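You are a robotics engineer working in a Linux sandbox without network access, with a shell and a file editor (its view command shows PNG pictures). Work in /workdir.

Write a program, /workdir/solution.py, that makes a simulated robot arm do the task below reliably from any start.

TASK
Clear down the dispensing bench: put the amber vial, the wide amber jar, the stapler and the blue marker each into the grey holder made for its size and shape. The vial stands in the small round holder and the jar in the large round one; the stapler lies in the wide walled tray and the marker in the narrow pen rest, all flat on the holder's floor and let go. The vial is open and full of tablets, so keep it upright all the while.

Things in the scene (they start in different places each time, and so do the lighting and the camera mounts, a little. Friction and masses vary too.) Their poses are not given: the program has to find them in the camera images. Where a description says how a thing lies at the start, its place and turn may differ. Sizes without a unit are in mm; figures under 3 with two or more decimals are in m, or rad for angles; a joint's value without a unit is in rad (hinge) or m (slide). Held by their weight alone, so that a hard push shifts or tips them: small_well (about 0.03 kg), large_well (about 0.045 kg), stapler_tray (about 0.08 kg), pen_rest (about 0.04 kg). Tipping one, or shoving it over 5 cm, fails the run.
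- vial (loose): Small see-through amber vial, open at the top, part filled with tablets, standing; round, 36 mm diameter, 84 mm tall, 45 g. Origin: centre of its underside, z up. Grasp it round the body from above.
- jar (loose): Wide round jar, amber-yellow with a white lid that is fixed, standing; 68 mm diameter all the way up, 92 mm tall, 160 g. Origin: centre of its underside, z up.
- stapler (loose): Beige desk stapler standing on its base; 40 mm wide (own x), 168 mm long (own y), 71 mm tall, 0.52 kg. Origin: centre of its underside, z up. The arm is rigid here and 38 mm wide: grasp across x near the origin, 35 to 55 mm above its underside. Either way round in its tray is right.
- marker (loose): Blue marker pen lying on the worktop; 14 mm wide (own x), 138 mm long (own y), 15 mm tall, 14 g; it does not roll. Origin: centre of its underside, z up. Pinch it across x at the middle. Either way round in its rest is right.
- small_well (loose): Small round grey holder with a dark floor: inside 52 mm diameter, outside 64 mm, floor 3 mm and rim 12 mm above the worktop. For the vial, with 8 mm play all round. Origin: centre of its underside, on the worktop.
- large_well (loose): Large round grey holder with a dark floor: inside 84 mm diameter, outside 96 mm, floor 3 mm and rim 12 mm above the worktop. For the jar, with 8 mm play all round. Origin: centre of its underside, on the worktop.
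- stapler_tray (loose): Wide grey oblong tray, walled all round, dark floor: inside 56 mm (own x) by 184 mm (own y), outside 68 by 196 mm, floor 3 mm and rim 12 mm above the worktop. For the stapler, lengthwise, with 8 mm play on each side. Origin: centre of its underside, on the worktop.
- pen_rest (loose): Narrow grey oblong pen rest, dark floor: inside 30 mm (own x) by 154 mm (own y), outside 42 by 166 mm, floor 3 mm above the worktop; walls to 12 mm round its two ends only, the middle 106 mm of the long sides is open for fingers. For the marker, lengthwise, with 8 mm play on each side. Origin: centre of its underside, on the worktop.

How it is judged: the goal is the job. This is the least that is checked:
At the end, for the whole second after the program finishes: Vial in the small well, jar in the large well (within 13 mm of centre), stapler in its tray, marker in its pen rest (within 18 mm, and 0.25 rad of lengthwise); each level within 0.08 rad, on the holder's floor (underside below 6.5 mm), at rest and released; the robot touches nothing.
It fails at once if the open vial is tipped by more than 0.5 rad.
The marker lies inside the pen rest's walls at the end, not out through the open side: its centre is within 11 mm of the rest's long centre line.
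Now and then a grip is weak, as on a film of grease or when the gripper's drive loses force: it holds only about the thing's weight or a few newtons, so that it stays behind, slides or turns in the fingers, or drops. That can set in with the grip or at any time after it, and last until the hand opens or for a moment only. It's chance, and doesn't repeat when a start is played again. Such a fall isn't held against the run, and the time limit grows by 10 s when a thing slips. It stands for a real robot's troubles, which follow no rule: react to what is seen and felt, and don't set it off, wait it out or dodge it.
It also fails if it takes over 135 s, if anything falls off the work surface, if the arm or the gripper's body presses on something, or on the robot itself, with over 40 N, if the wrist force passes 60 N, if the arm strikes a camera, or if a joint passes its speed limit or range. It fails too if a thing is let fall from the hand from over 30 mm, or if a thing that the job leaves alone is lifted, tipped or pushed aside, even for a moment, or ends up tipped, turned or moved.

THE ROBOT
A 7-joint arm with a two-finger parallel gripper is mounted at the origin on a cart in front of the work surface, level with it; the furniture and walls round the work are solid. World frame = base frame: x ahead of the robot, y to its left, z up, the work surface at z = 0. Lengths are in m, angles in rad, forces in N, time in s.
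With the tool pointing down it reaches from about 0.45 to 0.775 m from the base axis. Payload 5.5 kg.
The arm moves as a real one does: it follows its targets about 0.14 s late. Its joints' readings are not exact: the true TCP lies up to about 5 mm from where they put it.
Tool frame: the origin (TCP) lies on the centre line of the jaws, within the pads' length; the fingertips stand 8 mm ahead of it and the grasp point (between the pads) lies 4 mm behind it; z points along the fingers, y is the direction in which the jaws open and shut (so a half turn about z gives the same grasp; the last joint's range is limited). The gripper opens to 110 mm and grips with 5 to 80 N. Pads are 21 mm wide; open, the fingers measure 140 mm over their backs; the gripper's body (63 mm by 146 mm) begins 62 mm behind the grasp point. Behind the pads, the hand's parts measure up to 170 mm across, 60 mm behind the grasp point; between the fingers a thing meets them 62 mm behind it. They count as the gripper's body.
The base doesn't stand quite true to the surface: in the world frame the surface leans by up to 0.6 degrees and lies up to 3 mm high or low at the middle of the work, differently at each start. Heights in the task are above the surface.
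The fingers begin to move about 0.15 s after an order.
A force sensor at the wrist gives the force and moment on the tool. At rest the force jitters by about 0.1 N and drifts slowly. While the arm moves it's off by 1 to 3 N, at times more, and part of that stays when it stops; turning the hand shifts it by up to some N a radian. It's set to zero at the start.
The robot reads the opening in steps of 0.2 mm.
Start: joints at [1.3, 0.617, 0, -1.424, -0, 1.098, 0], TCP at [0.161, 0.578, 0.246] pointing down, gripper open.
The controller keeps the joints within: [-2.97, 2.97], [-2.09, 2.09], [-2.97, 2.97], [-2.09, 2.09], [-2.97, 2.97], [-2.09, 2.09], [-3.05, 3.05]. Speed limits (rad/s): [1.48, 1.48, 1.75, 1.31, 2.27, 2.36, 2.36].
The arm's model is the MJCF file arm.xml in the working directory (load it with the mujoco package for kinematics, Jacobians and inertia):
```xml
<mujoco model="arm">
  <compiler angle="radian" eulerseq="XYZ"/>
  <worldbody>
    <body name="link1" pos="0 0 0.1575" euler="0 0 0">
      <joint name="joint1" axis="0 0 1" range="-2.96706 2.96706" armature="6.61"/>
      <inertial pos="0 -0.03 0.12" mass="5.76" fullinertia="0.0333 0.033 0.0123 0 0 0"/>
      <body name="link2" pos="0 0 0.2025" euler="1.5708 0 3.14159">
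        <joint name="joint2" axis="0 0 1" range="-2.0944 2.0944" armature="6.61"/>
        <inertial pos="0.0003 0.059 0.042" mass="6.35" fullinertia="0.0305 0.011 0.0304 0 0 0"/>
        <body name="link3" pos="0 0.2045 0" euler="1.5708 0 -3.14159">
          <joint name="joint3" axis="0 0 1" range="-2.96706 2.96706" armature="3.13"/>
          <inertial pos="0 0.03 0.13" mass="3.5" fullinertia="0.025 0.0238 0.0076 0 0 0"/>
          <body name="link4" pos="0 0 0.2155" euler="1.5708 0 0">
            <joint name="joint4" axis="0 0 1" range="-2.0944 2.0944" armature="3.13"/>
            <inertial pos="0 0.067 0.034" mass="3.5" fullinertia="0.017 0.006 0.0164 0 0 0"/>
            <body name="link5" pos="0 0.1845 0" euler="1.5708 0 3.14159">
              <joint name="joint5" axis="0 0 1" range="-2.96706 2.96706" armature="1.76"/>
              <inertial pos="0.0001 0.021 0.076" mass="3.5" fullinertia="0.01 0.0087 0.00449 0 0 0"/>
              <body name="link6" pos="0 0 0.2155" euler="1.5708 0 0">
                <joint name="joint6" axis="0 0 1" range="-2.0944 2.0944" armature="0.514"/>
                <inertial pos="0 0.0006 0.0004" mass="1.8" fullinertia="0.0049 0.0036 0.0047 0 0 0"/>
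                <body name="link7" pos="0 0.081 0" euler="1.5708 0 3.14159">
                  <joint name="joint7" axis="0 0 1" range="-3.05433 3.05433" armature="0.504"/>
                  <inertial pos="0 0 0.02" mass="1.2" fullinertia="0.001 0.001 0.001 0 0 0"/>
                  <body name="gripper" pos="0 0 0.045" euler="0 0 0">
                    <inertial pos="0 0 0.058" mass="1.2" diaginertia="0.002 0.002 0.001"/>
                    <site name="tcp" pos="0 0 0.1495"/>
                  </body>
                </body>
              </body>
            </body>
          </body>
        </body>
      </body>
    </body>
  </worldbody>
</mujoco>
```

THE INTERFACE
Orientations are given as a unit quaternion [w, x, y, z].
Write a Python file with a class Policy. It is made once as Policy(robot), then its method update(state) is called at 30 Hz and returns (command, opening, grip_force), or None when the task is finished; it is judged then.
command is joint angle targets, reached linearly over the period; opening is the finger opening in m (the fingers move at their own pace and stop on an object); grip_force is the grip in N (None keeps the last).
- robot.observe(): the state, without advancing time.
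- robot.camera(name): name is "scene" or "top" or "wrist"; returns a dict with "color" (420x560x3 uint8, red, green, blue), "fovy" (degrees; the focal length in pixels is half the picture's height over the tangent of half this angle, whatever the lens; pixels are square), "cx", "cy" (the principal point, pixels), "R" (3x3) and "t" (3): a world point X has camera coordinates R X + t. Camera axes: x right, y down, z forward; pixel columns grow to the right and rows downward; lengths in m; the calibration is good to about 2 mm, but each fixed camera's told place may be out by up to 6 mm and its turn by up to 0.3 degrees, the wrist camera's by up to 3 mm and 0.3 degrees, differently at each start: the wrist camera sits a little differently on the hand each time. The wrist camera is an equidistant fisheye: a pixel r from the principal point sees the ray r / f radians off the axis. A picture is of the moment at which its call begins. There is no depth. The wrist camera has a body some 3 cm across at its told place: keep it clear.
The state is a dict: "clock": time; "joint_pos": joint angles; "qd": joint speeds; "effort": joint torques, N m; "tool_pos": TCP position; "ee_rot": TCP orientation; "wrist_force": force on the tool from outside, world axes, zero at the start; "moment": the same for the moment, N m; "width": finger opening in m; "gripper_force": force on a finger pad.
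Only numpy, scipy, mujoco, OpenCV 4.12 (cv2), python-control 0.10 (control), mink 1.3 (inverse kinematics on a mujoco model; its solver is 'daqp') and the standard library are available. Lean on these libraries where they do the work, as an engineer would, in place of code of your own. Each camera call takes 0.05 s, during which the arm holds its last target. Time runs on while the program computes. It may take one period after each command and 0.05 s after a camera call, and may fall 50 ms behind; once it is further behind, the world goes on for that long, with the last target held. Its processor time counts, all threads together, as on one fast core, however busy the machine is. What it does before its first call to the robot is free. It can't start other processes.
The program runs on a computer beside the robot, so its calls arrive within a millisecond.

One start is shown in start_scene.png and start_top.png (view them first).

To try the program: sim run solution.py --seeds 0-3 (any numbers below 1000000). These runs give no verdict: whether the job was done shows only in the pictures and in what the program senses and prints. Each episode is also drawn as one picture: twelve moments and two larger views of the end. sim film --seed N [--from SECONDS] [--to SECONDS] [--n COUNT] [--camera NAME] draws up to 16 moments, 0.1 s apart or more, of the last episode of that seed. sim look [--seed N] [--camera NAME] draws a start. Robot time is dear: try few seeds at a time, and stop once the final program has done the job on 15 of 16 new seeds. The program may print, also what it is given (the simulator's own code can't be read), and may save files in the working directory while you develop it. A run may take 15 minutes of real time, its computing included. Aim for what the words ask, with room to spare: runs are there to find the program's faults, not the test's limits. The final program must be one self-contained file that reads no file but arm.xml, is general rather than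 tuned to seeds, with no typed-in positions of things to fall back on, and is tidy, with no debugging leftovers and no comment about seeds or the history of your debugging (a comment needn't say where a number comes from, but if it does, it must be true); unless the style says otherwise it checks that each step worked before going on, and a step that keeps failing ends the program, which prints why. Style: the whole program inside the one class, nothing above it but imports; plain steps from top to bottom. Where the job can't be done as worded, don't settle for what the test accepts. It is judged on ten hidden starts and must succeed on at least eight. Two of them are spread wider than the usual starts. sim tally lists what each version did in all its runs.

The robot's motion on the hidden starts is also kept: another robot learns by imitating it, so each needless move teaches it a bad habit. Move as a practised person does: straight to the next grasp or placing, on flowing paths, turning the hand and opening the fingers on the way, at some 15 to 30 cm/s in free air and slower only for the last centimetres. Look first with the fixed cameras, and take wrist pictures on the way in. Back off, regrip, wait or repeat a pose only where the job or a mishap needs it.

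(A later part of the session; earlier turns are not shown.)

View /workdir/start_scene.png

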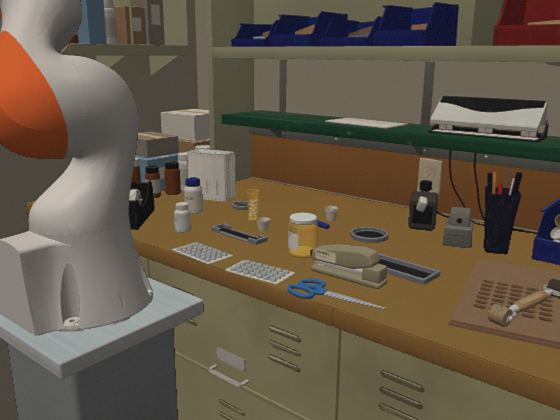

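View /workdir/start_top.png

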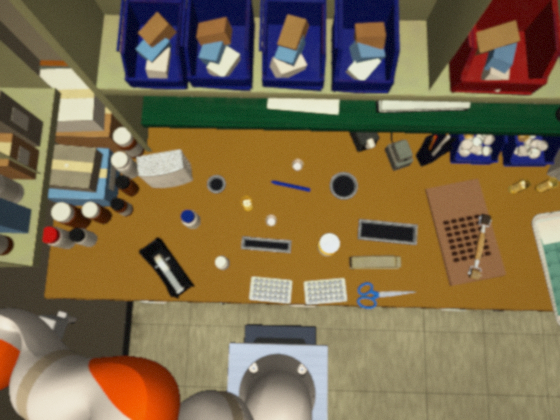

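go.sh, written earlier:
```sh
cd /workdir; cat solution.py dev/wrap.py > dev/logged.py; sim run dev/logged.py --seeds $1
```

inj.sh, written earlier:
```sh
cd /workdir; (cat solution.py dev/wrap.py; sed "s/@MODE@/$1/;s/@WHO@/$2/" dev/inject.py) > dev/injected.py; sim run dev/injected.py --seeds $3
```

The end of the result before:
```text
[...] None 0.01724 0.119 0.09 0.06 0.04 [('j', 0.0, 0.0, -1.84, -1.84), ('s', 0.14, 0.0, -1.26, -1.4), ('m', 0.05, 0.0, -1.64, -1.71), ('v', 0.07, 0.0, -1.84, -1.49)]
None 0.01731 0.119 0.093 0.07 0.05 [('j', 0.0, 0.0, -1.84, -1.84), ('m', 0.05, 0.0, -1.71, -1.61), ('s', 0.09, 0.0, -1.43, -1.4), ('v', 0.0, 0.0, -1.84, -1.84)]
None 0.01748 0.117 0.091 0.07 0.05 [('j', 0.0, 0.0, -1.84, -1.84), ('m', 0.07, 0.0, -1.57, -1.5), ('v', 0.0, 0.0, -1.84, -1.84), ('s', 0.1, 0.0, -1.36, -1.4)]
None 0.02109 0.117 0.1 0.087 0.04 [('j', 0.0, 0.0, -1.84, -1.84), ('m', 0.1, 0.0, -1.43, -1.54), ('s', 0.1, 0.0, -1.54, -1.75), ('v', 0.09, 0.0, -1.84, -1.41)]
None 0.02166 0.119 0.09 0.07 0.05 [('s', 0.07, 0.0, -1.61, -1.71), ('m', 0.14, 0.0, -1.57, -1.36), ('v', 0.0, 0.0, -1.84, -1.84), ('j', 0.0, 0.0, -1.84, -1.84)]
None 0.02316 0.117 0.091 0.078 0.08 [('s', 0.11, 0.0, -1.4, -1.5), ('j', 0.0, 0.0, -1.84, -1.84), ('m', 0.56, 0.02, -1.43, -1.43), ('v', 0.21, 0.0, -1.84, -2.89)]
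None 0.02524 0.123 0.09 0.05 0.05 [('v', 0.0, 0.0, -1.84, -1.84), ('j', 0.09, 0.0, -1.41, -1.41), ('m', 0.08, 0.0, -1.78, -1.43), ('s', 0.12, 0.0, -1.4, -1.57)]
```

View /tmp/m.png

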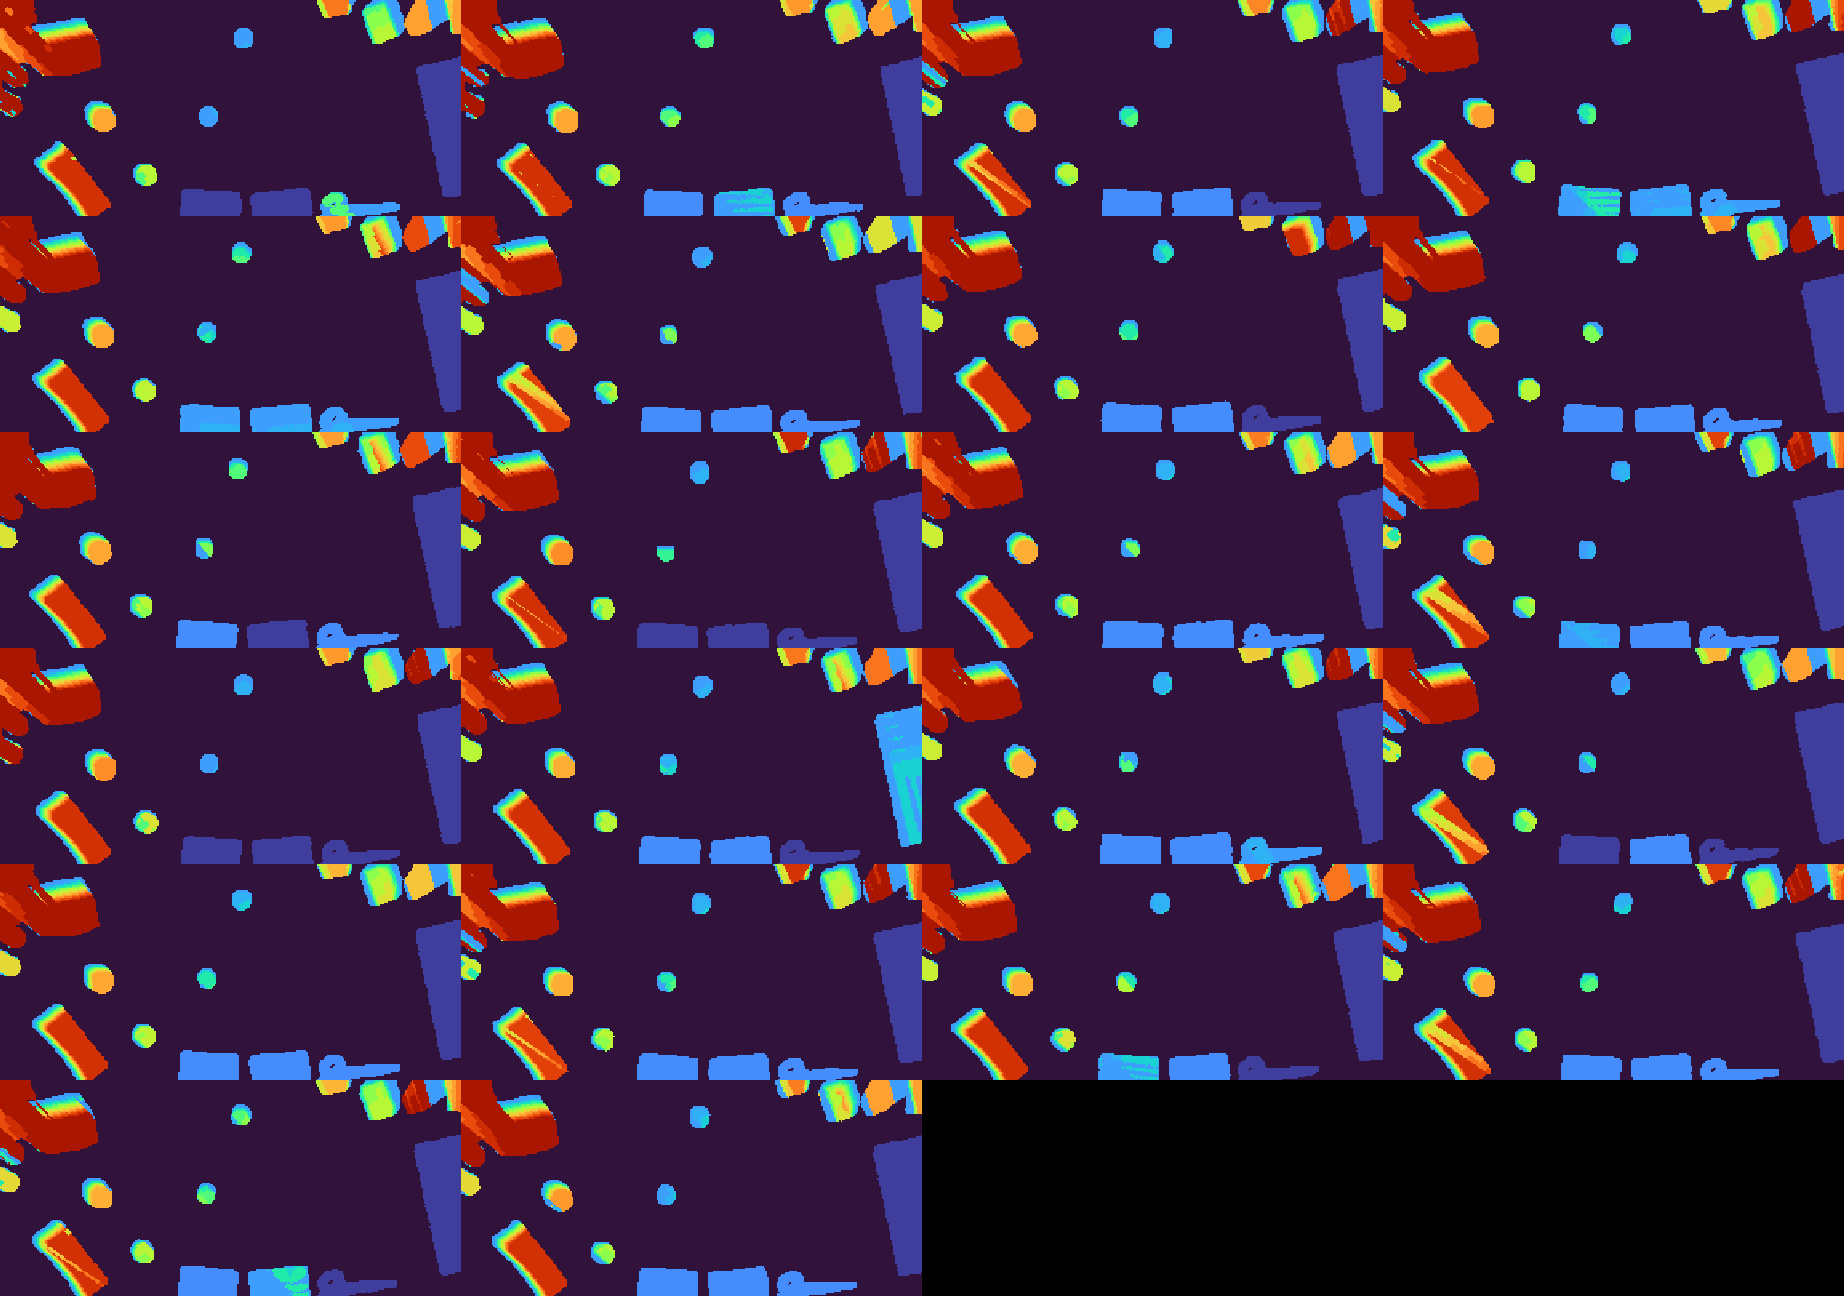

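```bash
cd /workdir; PYTHONPATH=dev python - <<'E'
from ed import *
rep("12 * abs(along)","25 * abs(along)");rep("(0.047, 19)","(0.049, 19)")
rep('''        spread = model @ self.covariance @ model.T + np.diag([0.0008, 0.0008, depth, 0.004, 1e-4]) ** 2
''','''        ray = expected[:3] + (0, 0, self.SIZE[name][2]) + cam["R"].T @ cam["t"]
        ray = np.r_[ray * depth / np.linalg.norm(ray), 0, 0]
        noise = np.outer(ray, ray) + np.diag([0.0008, 0.0008, 0.0005, 0.004, 1e-4]) ** 2
        spread = model @ self.covariance @ model.T + noise
''')
save()
w=open('dev/wrap.py').read()
w=w.replace("print('LOG',k)","print('LOG',k,'lag %.1f'%(s.estimate[-1]*1e3))").replace("if 'HOME' in l or 'TOUCH' in l: print(l)","if r is None and ('HOME' in l or 'TOUCH' in l): print(l,end=' | ' if 'TOUCH' in l else '\\n')")
open('dev/wrap.py','w').write(w)
w=open('dev/inject.py').read().replace("*-.012","*-.005");open('dev/inject.py','w').write(w)
E
(sh dev/go.sh 26; sh dev/inj.sh swing stapler 25; sh dev/inj.sh drop marker 29; sh dev/go.sh 30-35) | grep -v -e drawn -e ' run$'
```

```text
seed 26: ran (27.63 s, 0.58 s of it while the program computed)
  peaks (forces smoothed over 0.04 s; joint_speed as a share of its limit): {'wrist_N': 15.55, 'joint_speed': 0.69}
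  printed:
    Done: each of the four things was seen seated in its holder.
    LOG 0.00846 lag 18.3
    6.87 TOUCH vial push 12.4 dz -1.3 | 7.80 HOME vial True [-0.7 -0.6  2.5] -0.000
    12.20 TOUCH jar push 15.6 dz 1.2 | 13.13 HOME jar True [2.4 0.2 3.2] -0.000
    19.72 TOUCH marker push 13.4 dz -0.5 | 20.45 HOME marker True [0.5 0.6 2.7] -0.006
    25.12 TOUCH stapler push 16.3 dz 0.1 | 26.28 HOME stapler True [-3.5  1.6  3. ] 0.002
seed 25: ran (27.68 s, 0.63 s of it while the program computed)
  peaks (forces smoothed over 0.04 s; joint_speed as a share of its limit): {'wrist_N': 26.72, 'joint_speed': 0.41}
  printed:
    Done: each of the four things was seen seated in its holder.
    LOG -0.02066 lag 0.0
    6.68 TOUCH jar push 16.5 dz 4.6 | 7.60 HOME jar True [-0.4  0.3  3. ] -0.000
    12.58 TOUCH marker push 9.6 dz -1.4 | 13.28 HOME marker True [-3.1 -1.1  2.9] -0.006
    19.22 TOUCH vial push 7.7 dz -1.0 | 20.12 HOME vial True [0.2 0.  2.8] -0.000
    25.20 TOUCH stapler push 6.3 dz 2.8 | 26.33 HOME stapler True [0.4 0.2 2.6] -0.000
seed 29: ran (30.19 s, 0.62 s of it while the program computed)
  peaks (forces smoothed over 0.04 s; joint_speed as a share of its limit): {'wrist_N': 24.16, 'joint_speed': 0.45}
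  printed:
    The marker slipped out of the fingers.
    Done: each of the four things was seen seated in its holder.
    LOG 0.00712 lag 10.2
    7.14 TOUCH vial push 13.0 dz 1.1 | 8.04 HOME vial True [-1.6 -0.3  2.7] -0.000
    11.66 HOME marker False [ 193.9 -136.6    2.2] -0.150
    16.38 TOUCH marker push 0.7 dz -1.4 | 17.11 HOME marker True [-3.5 -1.3  2.7] 0.004
    22.24 TOUCH stapler push 4.9 dz 0.3 | 23.07 HOME stapler True [0.9 0.6 2.6] 0.007
    27.71 TOUCH jar push 20.0 dz -1.8 | 28.84 HOME jar True [0.1 0.8 2.9] -0.000
seed 30: ran (27.56 s, 0.56 s of it while the program computed)
  peaks (forces smoothed over 0.04 s; joint_speed as a share of its limit): {'wrist_N': 24.12, 'joint_speed': 0.63}
  printed:
    The jar slipped out of the fingers.
    Done: each of the four things was seen seated in its holder.
    LOG -0.00152 lag 12.3
    6.89 TOUCH vial push 3.0 dz 1.3 | 7.79 HOME vial True [ 1.3 -0.6  3.1] 0.000
    11.71 TOUCH marker push 0.5 dz -0.1 | 12.44 HOME marker True [ 0.4 -0.8  2.9] 0.001
    15.47 HOME jar False [362.7 113.1  -0.8] -0.000
    20.04 TOUCH jar push 2.9 dz -3.2 | 20.98 HOME jar True [-0.6  0.6  2.9] -0.000
    25.04 TOUCH stapler push 23.8 dz 0.3 | 26.21 HOME stapler True [ 0.4 -0.2  3. ] -0.002
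seed 31: ran (28.15 s, 0.62 s of it while the program computed)
  peaks (forces smoothed over 0.04 s; joint_speed as a share of its limit): {'wrist_N': 19.85, 'joint_speed': 0.46}
  printed:
    Done: each of the four things was seen seated in its holder.
    LOG -0.00235 lag -1.3
    7.38 TOUCH jar push 3.5 dz -0.2 | 8.28 HOME jar True [-0.9 -0.4  3.2] 0.000
    13.27 TOUCH marker push 0.2 dz -1.0 | 13.97 HOME marker True [-2.7 -0.4  3.2] -0.011
    19.80 TOUCH vial push 14.5 dz -1.4 | 20.70 HOME vial True [ 0.1 -0.7  3.1] -0.000
    25.63 TOUCH stapler push 5.4 dz -2.0 | 26.80 HOME stapler True [-0.3  0.4  3.3] 0.010
seed 32: ran (26.33 s, 0.67 s of it while the program computed)
  peaks (forces smoothed over 0.04 s; joint_speed as a share of its limit): {'wrist_N': 17.16, 'joint_speed': 0.39}
  printed:
    The jar has slid in the fingers.
    Done: each of the four things was seen seated in its holder.
    LOG 0.00860 lag 7.0
    7.37 TOUCH vial push 10.3 dz -0.1 | 8.27 HOME vial True [ 0.9 -0.2  3. ] -0.000
    12.87 TOUCH stapler push 7.2 dz 1.1 | 13.70 HOME stapler True [-2.1  0.7  2.2] -0.001
    17.90 TOUCH jar push 3.3 dz 3.0 | 18.73 HOME jar True [ 2.7 -0.3  3.3] 0.000
    23.62 TOUCH marker push 16.0 dz -1.4 | 24.98 HOME marker True [1.5 0.2 3.3] -0.006
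seed 33: ran (29.45 s, 0.58 s of it while the program computed)
  peaks (forces smoothed over 0.04 s; joint_speed as a share of its limit): {'wrist_N': 18.49, 'joint_speed': 0.58}
  printed:
    The stapler slipped out of the fingers.
    Done: each of the four things was seen seated in its holder.
    LOG 0.02158 lag 5.7
    7.28 TOUCH jar push 19.4 dz -0.1 | 8.22 HOME jar True [-1.3  0.2  3. ] -0.000
    13.63 TOUCH marker push 2.6 dz -1.4 | 14.37 HOME marker True [-0.1 -0.1  2.7] -0.008
    17.60 HOME stapler False [288.3 129.6   1.3] 0.226
    21.72 TOUCH stapler push 15.8 dz 3.0 | 22.55 HOME stapler True [1.6 0.7 1.7] -0.000
    26.93 TOUCH vial push 9.7 dz -1.0 | 28.10 HOME vial True [-0.7  0.8  2.9] -0.000
seed 34: ran (26.27 s, 0.58 s of it while the program computed)
  peaks (forces smoothed over 0.04 s; joint_speed as a share of its limit): {'wrist_N': 24.66, 'joint_speed': 0.43}
  printed:
    Done: each of the four things was seen seated in its holder.
    LOG 0.01201 lag 2.4
    7.60 TOUCH stapler push 23.0 dz -2.0 | 8.43 HOME stapler True [-1.   0.9  3.1] 0.001
    12.87 TOUCH vial push 15.1 dz 0.9 | 13.77 HOME vial True [0.3 0.2 2.9] 0.000
    18.10 TOUCH jar push 19.2 dz 0.4 | 19.03 HOME jar True [1.3 1.  2.9] 0.000
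    23.55 TOUCH marker push 1.0 dz -1.0 | 24.92 HOME marker True [1.  0.3 3.5] 0.020
seed 35: ran (25.91 s, 0.64 s of it while the program computed)
  peaks (forces smoothed over 0.04 s; joint_speed as a share of its limit): {'wrist_N': 19.23, 'joint_speed': 0.69}
  printed:
    Done: each of the four things was seen seated in its holder.
    LOG -0.00125 lag 5.0
    6.61 TOUCH vial push 0.4 dz -5.7 | 7.54 HOME vial True [-1.2 -0.2  3. ] 0.000
    12.82 TOUCH stapler push 2.6 dz -2.4 | 13.66 HOME stapler True [0.  0.3 2.1] -0.003
    18.48 TOUCH marker push 14.3 dz 2.5 | 19.18 HOME marker True [-0.6 -0.3  2.6] 0.001
    23.43 TOUCH jar push 21.2 dz -0.6 | 24.56 HOME jar True [ 1.1 -0.1  3. ] 0.000
```

```bash
cd /workdir; PYTHONPATH=dev python - <<'E'
from ed import *
rep('''        need = np.maximum(need, gate * (progress > 0.5))
''','''        need = np.maximum(need, gate * (progress > 0.5))
        if self.held:               # should it stay behind, the fingers must not drag it over
            need = np.maximum(need, (self.SIZE[self.held][2] + self.TIP + 0.003) * (progress * sweep < 0.03))
''')
rep("< 2.85]","< 2.95]")
save()
E
for s in $(seq 110 309); do p=$(sim look --seed $s --camera top | awk '{print $2}'); mv $p dev/looks/$s.png; done
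cat > dev/t4.py <<'E'
import sys,pickle;sys.path.insert(0,'.')
from solution import *
from multiprocessing import Pool
cam0=pickle.load(open('dev/log/0.01731.pkl','rb'))[2]['top'][0]
def f(s):
    P=Policy(None);im=cv2.imread(f'dev/looks/{s}.png');cam=dict(cam0,color=im[...,::-1].copy());K=[];R=[]
    for k,n in enumerate(P.PATCH):
        ig=P.cover(cam,K,1);p,c=P.find(n,cam,ig);K.append((p,P.body(n)))
        q,c2=P.find(n,cam,ig|P.cover(cam,K[-1:],3));R.append((c,c2))
        if c2>.7*c or c<.4 or (n=='stapler' and np.sin(p[3])<0): print(s,n,round(c,2),round(c2,2),p.round(2),q[:2].round(2))
        cv2.putText(im,'slTRMJSV'[k],tuple(P.project(cam,p[:3]).astype(int)+[3,-3]),0,.45,(0,255,0))
    return np.array(R),im[135:290,150:450]
A=Pool(4).map(f,range(10,310));R=np.array([a[0] for a in A]);print(R[...,0].min(0).round(2),(R[...,1]/R[...,0]).max(0).round(2))
o=np.argsort(-(R[...,1]/R[...,0]).max(1))[:20];print(o+10)
cv2.imwrite('/tmp/a.png',np.vstack([np.hstack([A[k][1] for k in o[i:i+5]]) for i in range(0,20,5)]))
E
OMP_NUM_THREADS=1 OPENBLAS_NUM_THREADS=1 python dev/t4.py
cat >> dev/inject.py <<'E'
    def best_yaw(s,name,pose,along,f,maps):
        return super().best_yaw(name,pose,along,-4.7 if s.MODE=='flip' and name not in s.ROUND else f,maps)
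E
sh dev/inj.sh flip none 36
```

View /tmp/a.png

```bash
cd /workdir; sed -n 1,480p solution.py; wc solution.py; awk 'length>120{print FILENAME":"FNR}' solution.py
```

```text
[0.68 0.8  0.74 0.77 0.51 0.67 0.56 0.49] [0.58 0.54 0.58 0.49 0.32 0.6  0.62 0.52]
[151 268  11 291  24  76 194 140  95 198 128 184 209  64  79 154 283 117
 170 130]
seed 36: ran (26.6 s, 0.62 s of it while the program computed)
  peaks (forces smoothed over 0.04 s; joint_speed as a share of its limit): {'wrist_N': 27.5, 'joint_speed': 0.66}
  printed:
    Done: each of the four things was seen seated in its holder.
    LOG -0.01084 lag -0.1
    8.08 TOUCH stapler push 24.9 dz 1.2 | 8.88 HOME stapler True [0.3 1.  2.5] -0.000
    13.93 TOUCH jar push 3.8 dz -1.5 | 14.83 HOME jar True [-0.2  0.3  3.1] 0.000
    18.98 TOUCH marker push 16.6 dz 1.3 | 19.68 HOME marker True [-2.3  0.1  2.9] 0.004
    24.08 TOUCH vial push 12.6 dz -0.5 | 25.25 HOME vial True [ 0.7 -0.5  3.1] -0.000
seed 36 drawn, picture: /workdir/pics/film_42_36.png
1 run
```

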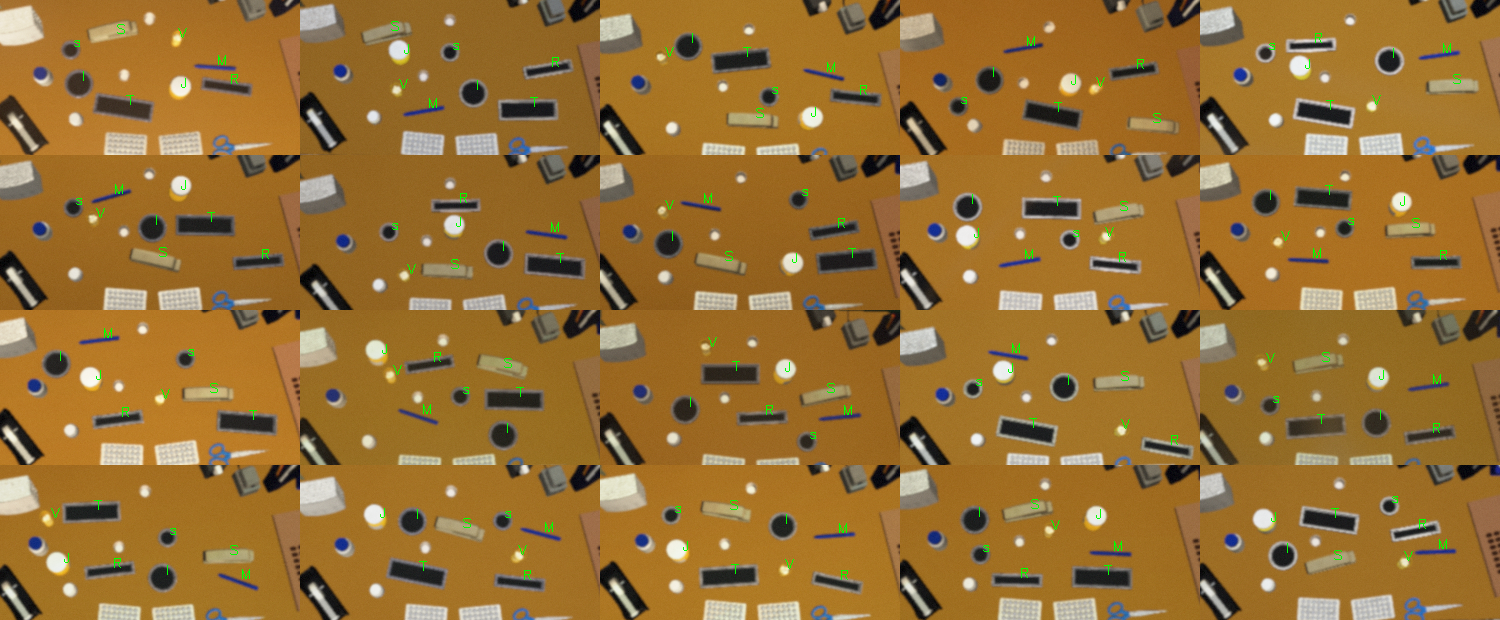

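```text
import itertools

import cv2
import mink
import mujoco
import numpy as np
from scipy.spatial.transform import Rotation


class Policy:
    """Puts the vial, the jar, the stapler and the marker into their holders.

    The fixed cameras give rough places and a height map of the clutter. Wrist
    pictures taken on the way refine them, and the force sensor ends each placing.
    A pose is (x, y, z, yaw, pitch) with its own z up. Own x runs along a long
    thing, and along the pads' width for the hand, so a grasp has the thing's yaw.
    """

    DT = 1 / 30
    SPEED, LIFT_SPEED, CREEP, TURN_SPEED = 0.26, 0.19, 0.013, 1.1
    JOINT_SPEEDS = (1.48, 1.48, 1.75, 1.31, 2.27, 2.36, 2.36)
    TRIES = 4
    BALANCE = 0.008                           # the stapler's weight lies this far towards its hinge
    GAPE = 0.028                              # how much wider than a thing the fingers open
    FLOOR, RIM = 0.003, 0.012                 # of the holders
    TIP, PALM = 0.008, 0.064                  # fingertips below, hand's body above the TCP
    NEAREST, FARTHEST = 0.44, 0.79            # from the base axis
    SHELF_X = 0.78                            # shelves overhang the bench beyond this
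    CELL, CORNER, CELLS = 0.004, (0.30, -0.60), (135, 288)    # the map of the bench

    HOLDER = {"vial": "small_well", "jar": "large_well",
              "stapler": "stapler_tray", "marker": "pen_rest"}
    ROUND = ("vial", "jar", "small_well", "large_well")
    # length, width, height
    SIZE = {"vial": (0.036, 0.036, 0.084), "jar": (0.068, 0.068, 0.092),
            "stapler": (0.168, 0.040, 0.071), "marker": (0.138, 0.014, 0.015),
            "small_well": (0.064, 0.064, 0.012), "large_well": (0.096, 0.096, 0.012),
            "stapler_tray": (0.196, 0.068, 0.012), "pen_rest": (0.166, 0.042, 0.012)}
    # length, width and height of the patch of colour that each shows from above
    PATCH = {"small_well": (0.046, 0.046, 0.004), "large_well": (0.078, 0.078, 0.004),
             "stapler_tray": (0.178, 0.050, 0.004), "pen_rest": (0.148, 0.025, 0.004),
             "marker": (0.136, 0.014, 0.008), "jar": (0.065, 0.065, 0.090),
             "stapler": (0.164, 0.042, 0.045), "vial": (0.028, 0.028, 0.025)}
    # TCP height above the underside, grip force
    GRASP = {"vial": (0.050, 9), "jar": (0.055, 12), "stapler": (0.049, 19), "marker": (0.014, 9)}

    def __init__(self, robot):
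        cv2.setNumThreads(1)
        self.robot = robot
        model = mujoco.MjModel.from_xml_path("arm.xml")
        self.arm = mink.Configuration(model)
        self.tool_task = mink.FrameTask("tcp", "site", position_cost=1.0, orientation_cost=0.2)
        self.elbow_task = mink.PostureTask(model, cost=[0, 0, 0.05, 0, 0, 0, 0])
        self.elbow_task.set_target(np.zeros(7))
        rows, cols = np.indices(self.CELLS) * self.CELL
        self.cells = np.stack([self.CORNER[0] + rows, self.CORNER[1] + cols, 0 * rows], -1)
        self.draws = np.vstack([np.zeros(5), np.random.default_rng(0).normal(size=(1500, 5))])
        self.shape = self.make_shapes()
        # One Kalman filter holds every pose and, last, how late a wrist picture is through its exposure.
        self.estimate = np.r_[np.zeros(5 * len(self.SIZE)), 0.005]
        self.covariance = np.diag(np.r_[np.zeros(5 * len(self.SIZE)), 0.009 ** 2])
        self.slot = {name: slice(5 * i, 5 * i + 5) for i, name in enumerate(self.SIZE)}
        self.pose = {name: self.estimate[slot] for name, slot in self.slot.items()}
        self.clutter_origin = None  # the holders' middle as the top camera gave it
        self.held = None
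        self.gripped_at = None      # the hand's pose when it closed
        self.grip = np.zeros(5)     # the thing's pose in the hand
        self.slip = np.zeros(5)     # how that has changed since
        self.first_seen = None      # how the thing looked to sit in the hand when it was gripped
        self.unchecked = None       # let go, but not yet seen to be in its holder
        self.todo = []
        self.pushes = []            # recent upward forces on the hand
        self.step = np.zeros(5)     # the target's last move
        self.state = None
        self.effort = 0.0           # the fastest joint's share of its speed limit
        self.opening, self.force = 0.11, 20
        self.script = self.run()

    def update(self, state):
        hand = self.hand_pose(state)
        self.velocity = (hand - self.hand) / (state["clock"] - self.state["clock"]) if self.state else np.zeros(5)
        self.state, self.hand = state, hand
        self.pushes = self.pushes[-14:] + [state["wrist_force"][2]]
        try:
            next(self.script)
        except StopIteration:
            return None
        return self.joints(), self.opening, self.force

    # ----------------------------------------------------------------- the job
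    # Steps are generators that yield once a period and return what went wrong, if anything.

    def run(self):
        self.arm.update(self.state["joint_pos"])
        self.target = self.hand.copy()
        missing = self.survey()
        if missing:
            print(f"Stopped: the top camera does not show the {missing}.")
            return
        self.todo = self.choose_order()
        tries = dict.fromkeys(self.todo, 0)
        while self.todo:
            name = self.todo[0]
            if tries[name] == self.TRIES:
                print(f"Stopped: the {name} is not in its holder after {self.TRIES} tries.")
                return
            tries[name] += 1
            trouble = (yield from self.pick(name)) or (yield from self.place(name))
            if trouble:
                print(f"The {name} {trouble}.")
                if not (yield from self.find_again(name)):
                    print(f"Stopped: the {name} is no longer to be seen the right way up on the bench.")
                    return
            if not trouble or self.is_home(name):
                self.todo.remove(name)
            if self.unchecked and not self.todo:
                yield from self.check_at_rest()
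        print("Done: each of the four things was seen seated in its holder.")

    def survey(self):
        """Look with all three cameras before moving. Returns the name of anything not found."""
        top, scene = self.picture("top"), self.picture("scene")
        self.calibrate_wrist()
        found = []
        for name in self.PATCH:
            if not self.locate(name, top, found, 0.0):
                return name
            found.append(name)
        # The top camera's error and the bench's lean are shared by all: an offset and a slope on each axis.
        places = np.array([(1, pose[0] - 0.55, pose[1]) for pose in self.pose.values()])
        for axis, offset in enumerate((0.007, 0.007, 0.004)):
            modes = places * (offset, 0.007, 0.007)
            self.covariance[axis:-1:5, axis:-1:5] += modes @ modes.T
        self.clutter, self.clutter_origin = self.clutter_heights(top, scene), self.holders_middle()
        return None

    def choose_order(self):
        """The order with the least empty travel among those that leave the hand room."""
        crowding = {}

        def cost(order):
            # The marker's low grasp gains from the bench's height having been measured before.
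            total, at = 1.0 * (order[0] == "marker"), self.hand
            for i, name in enumerate(order):
                holder, key = self.HOLDER[name], (name, frozenset(order[:i]))
                if key not in crowding:
                    moved = {done: self.pose[self.HOLDER[done]] for done in order[:i]}
                    crowding[key] = self.best_grip(name, {**self.pose, **moved})[0]
                total += np.linalg.norm((self.pose[name] - at)[:2]) + crowding[key]
                at = self.pose[holder]
            return total

        return list(min(itertools.permutations(self.HOLDER), key=cost))

    def pick(self, name):
        width, height = self.SIZE[name][1:]
        _, along, yaw, holder_yaw = self.best_grip(name, self.pose)
        self.face(name, yaw)
        self.face(self.HOLDER[name], holder_yaw)
        if name == "stapler":
            along = self.BALANCE * np.sign(self.shape[name][0, 0])
        self.grip = np.array([along, 0, -self.GRASP[name][0], 0, 0])

        looks, seen = [0.10, 0.05, 0.015], 0
        for to_go in self.travel(name, gate=height + self.TIP + 0.02, cruise=0.15, creep=name == "marker"):
            yield
            if not self.unchecked:
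                self.opening = width + self.GAPE
            elif self.hand[2] > self.SIZE[self.unchecked][2] + 0.035 and not self.check_placing():
                yield from self.check_at_rest()
                return (yield from self.pick(name))
            if self.look_is_due(name, looks) and seen < 2:
                cam = self.wrist_picture()
                self.look_around(cam)
                seen += self.look(name, cam)
            if looks:
                continue
            if not seen:
                return "is not where it was expected"
            if self.push() > 7:
                yield from self.ease_off(0.003)
                if to_go > 0.01:
                    return "cannot be reached: the hand met something"
                break
            if to_go < 0.002:
                break
        yield from self.wait_for(lambda: self.hand[2] - self.target[2] < 0.008, 0.5)

        self.opening, self.force = 0.0, self.GRASP[name][1]
        yield from self.wait_for(lambda: self.state["gripper_force"] > 0.8 * self.force, 0.8)
        if not -0.006 < self.state["width"] - width < 0.004:
            trouble = f"was not gripped: the fingers stopped at {self.state['width'] * 1000:.0f} mm"
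            yield from self.release(name)
            return trouble
        self.held, self.gripped_at, self.slip = name, self.hand, np.zeros(5)
        self.update_grip()
        # The marker has no room to slide: it is either held or gone.
        self.first_seen = None if name == "marker" else self.seen_grip(self.wrist_picture())
        return None

    def place(self, name):
        holder, gripped, squeeze = self.HOLDER[name], self.state["width"], self.GRASP[name][1]
        # A weak grip lets the thing slide up unfelt, so the hand never sinks below this height.
        lowest = self.FLOOR + self.GRASP[name][0] - (0.0015 if name == "marker" else 0.006)
        for _ in range(self.TRIES):
            looks = [0.07, 0.012, 0.002]
            for to_go in self.travel(holder, gate=self.RIM + 0.02 - self.grip[2], creep=True):
                yield
                if self.state["width"] < gripped - 0.005:
                    self.forget(name, np.r_[self.hand[:2], self.pose[name][2], self.hand[3], 0], 0.012)
                    self.held, self.opening = None, gripped + self.GAPE
                    return "slipped out of the fingers"
                lacking = squeeze - self.state["gripper_force"]
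                self.force = np.clip(self.force + 0.3 * lacking, squeeze, 2 * squeeze)
                if self.look_is_due(holder, looks):
                    if self.look_while_carrying(holder) and len(looks) == 1 and self.is_pinned_down(holder):
                        looks = []
                if self.aloft and self.step[2] < 0 and (self.push() > (2.5 if to_go < 0.005 else 8)
                                                        or self.hand[2] < self.pose[holder][2] + lowest):
                    break
            yield from self.ease_off(0.0003)
            if to_go < 0.005:
                break
            # Touched early: either it hangs lower than thought or it is on the rim.
            self.look_while_carrying(holder)
            if np.linalg.norm((self.hand_for(holder) - self.hand) * (1, 1, 0.15, 0.08, 0.08)) < 0.004:
                break
        pose = self.held_pose()
        self.forget(name, np.r_[pose[:2], self.pose[holder][2] + self.FLOOR, pose[3], 0], 0.004)
        self.covariance[self.slot[holder], self.slot[holder]] += np.diag([0.003, 0.003, 0, 0.02, 0]) ** 2
        yield from self.release(name)
        self.unchecked = name
        return None

    def release(self, name):
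        self.held = None
        self.opening = min(max(self.state["width"], self.SIZE[name][1]) + 0.016, 0.11)
        yield from self.wait_for(lambda: self.state["width"] > self.opening - 0.011, 1.0)

    def check_placing(self):
        """Whether a wrist picture shows the thing just let go seated in its holder."""
        name, cam = self.unchecked, self.wrist_picture()
        seen = self.look(name, cam)
        if self.look(self.HOLDER[name], cam) and seen and self.is_home(name):
            self.unchecked = None
        return not self.unchecked

    def check_at_rest(self):
        """Rise clear of the thing just let go, and put it back on the list unless it is seated."""
        yield from self.withdraw(0.14)
        if not self.check_placing():
            print(f"The {self.unchecked} is not seated in its holder.")
            self.todo.append(self.unchecked)
            self.unchecked = None

    def is_home(self, name):
        """Whether the wrist camera has seen a thing inside its holder's walls and down on the floor."""
        pose, holder = self.pose[name], self.pose[self.HOLDER[name]]
        off = self.rotation(holder).T @ (pose - holder)[:3]
        twist = abs(np.sin(pose[3] - holder[3])) * self.SIZE[name][0] / 2
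        reach = np.hypot(*off[:2]) if name in self.ROUND else max(abs(off[0]), abs(off[1]) + twist)
        return self.is_pinned_down(name, 0.004) and reach < 0.0085 and off[2] < 0.0065

    def find_again(self, name):
        """After a mishap, look for the thing under the hand, and failing that with the top camera."""
        holder = self.HOLDER[name]
        yield from self.withdraw(0.17)
        self.forget(name, self.pose[name], 0.015)
        cam = self.wrist_picture()
        if np.linalg.norm((self.pose[holder] - self.pose[name])[:2]) < 0.1:       # it may have been knocked
            self.covariance[self.slot[holder], self.slot[holder]] += np.diag([0.007, 0.007, 0, 0.06, 0]) ** 2
            self.look(holder, cam)
        if self.look(name, cam):
            return True
        bearing = np.arctan2(self.hand[1], self.hand[0])
        aside = bearing + (0.8 if -0.3 < bearing < 0.3 else -0.8) * np.copysign(1, bearing)
        goal = self.NEAREST * np.cos(aside), self.NEAREST * np.sin(aside), 0.22, self.target[3] + aside - bearing, 0
        yield from self.follow(self.plan(np.array(goal), 0.2))
        return self.locate(name, self.picture("top"), self.HOLDER, 0.003)

    # -------------------------------------------------------- where things are

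    def holders_middle(self):
        return np.mean([self.pose[holder][:3] for holder in self.HOLDER.values()], 0)

    def forget(self, name, pose, doubt):
        """Start a thing's estimate afresh from a pose that may be out by about `doubt`."""
        slot = self.slot[name]
        self.estimate[slot] = pose
        self.covariance[slot, :] = self.covariance[:, slot] = 0
        twist = 0 if name in self.ROUND else 0.025 + 5 * doubt
        self.covariance[slot, slot] = np.diag([doubt, doubt, min(0.4 * doubt, 0.003), twist, 0]) ** 2

    def locate(self, name, top, others, doubt):
        """Find a thing in the top camera's picture, away from the others."""
        taken = [(self.pose[other], self.body(other)) for other in others if other != name]
        pose, score = self.find(name, top, self.cover(top, taken, 1))
        if score < 0.25:
            return False
        pose[:3] += self.top_error()
        self.forget(name, pose, doubt + (0.004 if name in ("vial", "jar", "stapler") else 0.002))
        self.shape[name] = self.make_shapes()[name]
        return True

    def top_error(self):
        """How far the wrist camera has found the holders to be from where the top camera put them."""
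        return np.zeros(3) if self.clutter_origin is None else self.holders_middle() - self.clutter_origin

    def calibrate_wrist(self):
        """Find how far the wrist camera is from its told place by where it sees the pads."""
        cam = self.picture("wrist")
        spread = np.diag([0.002, 0.002, 0.002, 1e-4, 1e-4]) ** 2
        seen, _, _, support = self.fit("pads", cam, self.fingers(self.state["width"], 0.003, 0.018),
                                       self.hand, spread, self.cover(cam, [], 0))
        self.mount_error = cam["R"] @ (seen - self.hand)[:3] * (support > 0.7)

    def wrist_picture(self):
        self.hand = self.hand_pose(self.robot.observe())
        cam = self.picture("wrist")
        cam["t"] = cam["t"] + self.mount_error
        return cam

    def hidden(self, name, cam):
        """Mask of what the hand and the other things hide in a wrist picture."""
        parts = self.fingers(self.state["width"], 0.015, 0.08)
        parts.append(self.box((-0.032, 0.032), (-0.085, 0.085), (0.08,)))
        solids = [(self.hand, part) for part in parts]
        for other in self.HOLDER:
            pose = self.held_pose() if other == self.held else self.pose[other]
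            if other != name and np.linalg.norm((pose - self.hand)[:2]) < 0.2:
                solids.append((pose, self.shape[other] * 1.03 if other == "stapler" else self.body(other)))
        return self.cover(cam, solids, 6)

    def look_is_due(self, name, distances):
        """True as the hand comes within each of the distances of a thing, which are then used up."""
        away = np.linalg.norm((self.hand_for(name) - self.hand)[:2])
        due = bool(distances) and away < distances[0] and self.aloft
        while due and distances and away < distances[0]:
            distances.pop(0)
        return due

    def look(self, name, cam):
        """Update the filter from a wrist picture of something on the bench. Returns whether it was seen."""
        arm = self.pose[name] - self.hand
        model = np.eye(len(self.estimate))[self.slot[name]]
        model[:3, -1] = self.velocity[:3] + self.velocity[3] * np.array([-arm[1], arm[0], 0])
        model[3, -1] = self.velocity[3] * (name not in self.ROUND)
        # Holders show their distance well; the things' apparent size depends on the light.
        depth = 0.008 if name == "marker" else 0.004 if name in self.HOLDER else 0.001
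        expected = model @ self.estimate
        ray = expected[:3] + (0, 0, self.SIZE[name][2]) + cam["R"].T @ cam["t"]
        ray = np.r_[ray * depth / np.linalg.norm(ray), 0, 0]
        noise = np.outer(ray, ray) + np.diag([0.0008, 0.0008, 0.0005, 0.004, 1e-4]) ** 2
        spread = model @ self.covariance @ model.T + noise
        pose, narrowed, in_view, support = self.fit(name, cam, [self.shape[name]], expected, spread,
                                                    self.hidden(name, cam))
        if in_view < (0.25 if name in self.HOLDER else 0.15) or not self.is_convincing(name, support):
            return False
        gain = self.covariance @ model.T @ np.linalg.inv(spread)
        self.estimate += gain @ (pose - expected)
        self.covariance -= gain @ (spread - narrowed) @ gain.T
        # The arm's own error changes as it moves, so the latest picture counts for most.
        self.covariance[self.slot[name], self.slot[name]] += np.diag([0.001, 0.001, 0, 0, 0]) ** 2
        return True

    @staticmethod
    def is_convincing(name, support):
        return support > (0.5 if name == "vial" else 0.7)        # tablets mask part of the vial's rim

    def is_pinned_down(self, name, doubt=0.002):
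        return np.diag(self.covariance)[self.slot[name]][:2].sum() < doubt ** 2

    def look_around(self, cam):
        """Measure up to two holders that happen to be in full view; they also tell the bench's height."""
        in_view = []
        for holder in (self.HOLDER[name] for name in self.todo):
            pixels = self.project(cam, self.to_world(self.pose[holder], self.shape[holder]))
            if np.all((pixels > 10) & (pixels < (550, 320))):
                in_view.append(holder)
        for holder in in_view[:2]:
            if self.look(holder, cam):
                self.covariance[self.slot[holder], self.slot[holder]] += np.diag([0.0015, 0.0015, 0, 0, 0]) ** 2

    def look_while_carrying(self, holder):
        """Refine how the held thing hangs and where its holder is. Returns whether the holder was seen."""
        cam = self.wrist_picture()
        now_seen = None if self.first_seen is None else self.seen_grip(cam)
        if now_seen is not None:
            change = now_seen - self.first_seen - self.slip
            if abs(change[4]) > 0.09:
                print(f"The {self.held} has swung in the fingers.")
                self.slip += change
            elif abs(change[2]) > 0.004:
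                print(f"The {self.held} has slid in the fingers.")
                self.slip[2] += change[2]
        seen = self.look(holder, cam)
        self.update_grip()
        return seen

    def update_grip(self):
        """The grip follows from where the held thing stood, which the filter goes on refining."""
        offset = self.rotation(self.gripped_at).T @ (self.pose[self.held] - self.gripped_at)[:3]
        self.grip = np.array([offset[0], 0, offset[2], 0, 0]) + self.slip

    def held_pose(self):
        return np.r_[self.to_world(self.hand, self.grip[:3]), self.hand[3:] + self.grip[3:]]

    def seen_grip(self, cam):
        """The held thing's pose in the hand, which may have slid down or swung about the pads, or None."""
        name, turn = self.held, self.rotation(self.hand)
        ahead, aside, _ = turn.T
        swing = 0.005 if name in self.ROUND else 0.15            # the round things hang plumb
        modes = np.array([np.r_[ahead * self.grip[2], 0, 1] * swing, (0, 0, 0.009, 0, 0), (0, 0, 0, 0.005, 0),
                          np.r_[ahead, 0, 0] * 0.0015, np.r_[aside, 0, 0] * 0.0005])
        pose, _, _, support = self.fit(name, cam, [self.shape[name]], self.held_pose(), modes.T @ modes,
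                                       self.hidden(name, cam))
        if not self.is_convincing(name, support):
            return None
        return np.r_[turn.T @ (pose - self.hand)[:3] * (1, 0, 1), 0, pose[4] - self.hand[4]]

    # ------------------------------------------------------------------ moving

    def hand_pose(self, state):
        ahead = Rotation.from_quat(state["ee_rot"], scalar_first=True).as_matrix()[:, 0]
        unwound = state["joint_pos"][0] - state["joint_pos"][6] - np.pi
        yaw = unwound + (np.arctan2(ahead[1], ahead[0]) - unwound + np.pi) % (2 * np.pi) - np.pi
        return np.r_[state["tool_pos"], yaw, -np.arcsin(ahead[2])]

    def hand_for(self, spot):
        """The hand's pose that has the gripped thing where it stands, or on a holder's floor."""
        pose = np.r_[self.pose[spot][:4], -self.grip[4]]
        pose[2] += 0 if spot in self.HOLDER else self.FLOOR
        pose[:3] -= self.rotation(pose) @ self.grip[:3]
        return pose

    def fingers(self, width, thickness, top):
        return [self.box((-0.0107, 0.0107), (side * width / 2, side * (width / 2 + thickness)), (-self.TIP, top))
                for side in (-1, 1)]

    def underside(self, width):
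        """Points under the fingertips, the hand's body and its camera."""
        across = np.outer((-1, 1), width / 2 + np.array([0, 0.008, 0.016])).ravel()
        return np.vstack([self.box((-0.011, 0, 0.011), across, (-self.TIP,)),
                          self.box(np.linspace(-0.032, 0.032, 5), np.linspace(-0.085, 0.085, 13), (self.PALM,)),
                          self.box((-0.08, -0.05), (0.003, 0.033), (0.11,))])

    def heights(self, poses, leave_out, margin):
        """Height map of the clutter and the things at the given poses, grown by a margin."""
        shift = (self.top_error()[:2] / self.CELL).round().astype(int)
        heights = np.roll(self.clutter, shift, (0, 1))
        for name in poses.keys() - set(leave_out):
            plan = (self.to_world(poses[name], self.slab(name, (0,)))[:, :2] - self.CORNER) / self.CELL
            hull = cv2.convexHull(plan[:, ::-1].round().astype(np.int32))
            heights = np.maximum(heights, cv2.fillConvexPoly(np.zeros_like(heights), hull, self.SIZE[name][2]))
        size = 2 * round(margin / self.CELL) + 1
        return cv2.dilate(heights, cv2.getStructuringElement(cv2.MORPH_ELLIPSE, (size, size)))

    def touching_heights(self, heights, poses, points):
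        """For each hand pose and each of its points, the TCP height at which the point would touch."""
        spots = (poses[:, :1] + 1j * poses[:, 1:2]
                 + np.exp(1j * poses[:, 3:4]) * (points[:, 0] + 1j * points[:, 1]) - complex(*self.CORNER))
        return self.sample(heights, np.stack([spots.imag, spots.real], -1) / self.CELL) - points[:, 2]

    def best_yaw(self, name, pose, along, from_yaw, maps):
        """The hand's yaw for handling a thing at a pose: roomy first, then little turning. Returns cost, yaw."""
        yaws = (from_yaw + np.radians(np.arange(-180, 181, 5)) if name in self.ROUND else
                pose[3] + np.pi * np.arange(-3, 4))
        last_joint = np.arctan2(pose[1], pose[0]) - yaws - np.pi
        yaws = yaws[abs(last_joint) < 2.95]
        poses = np.c_[np.tile(pose[:3], (len(yaws), 1)), yaws]
        points = self.underside(self.SIZE[name][1] + self.GAPE) - (along, 0, 0)
        cost = 0.2 * abs(yaws - from_yaw)
        for heights, weight in zip(maps, (30, 6)):
            overlap = self.touching_heights(heights, poses, points) + 0.003 - self.GRASP[name][0]
            cost += weight * np.clip(overlap, 0, 0.02).sum(1)
        forward = pose[0] + (np.exp(1j * yaws[:, None]) * (points[:, 0] + 1j * points[:, 1])).real.max(1)
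        cost += 150 * np.maximum(forward - self.SHELF_X, 0)
        return cost.min(), yaws[np.argmin(cost)]

    def best_grip(self, name, poses):
  869  5653 48297 solution.py
solution.py:600
```

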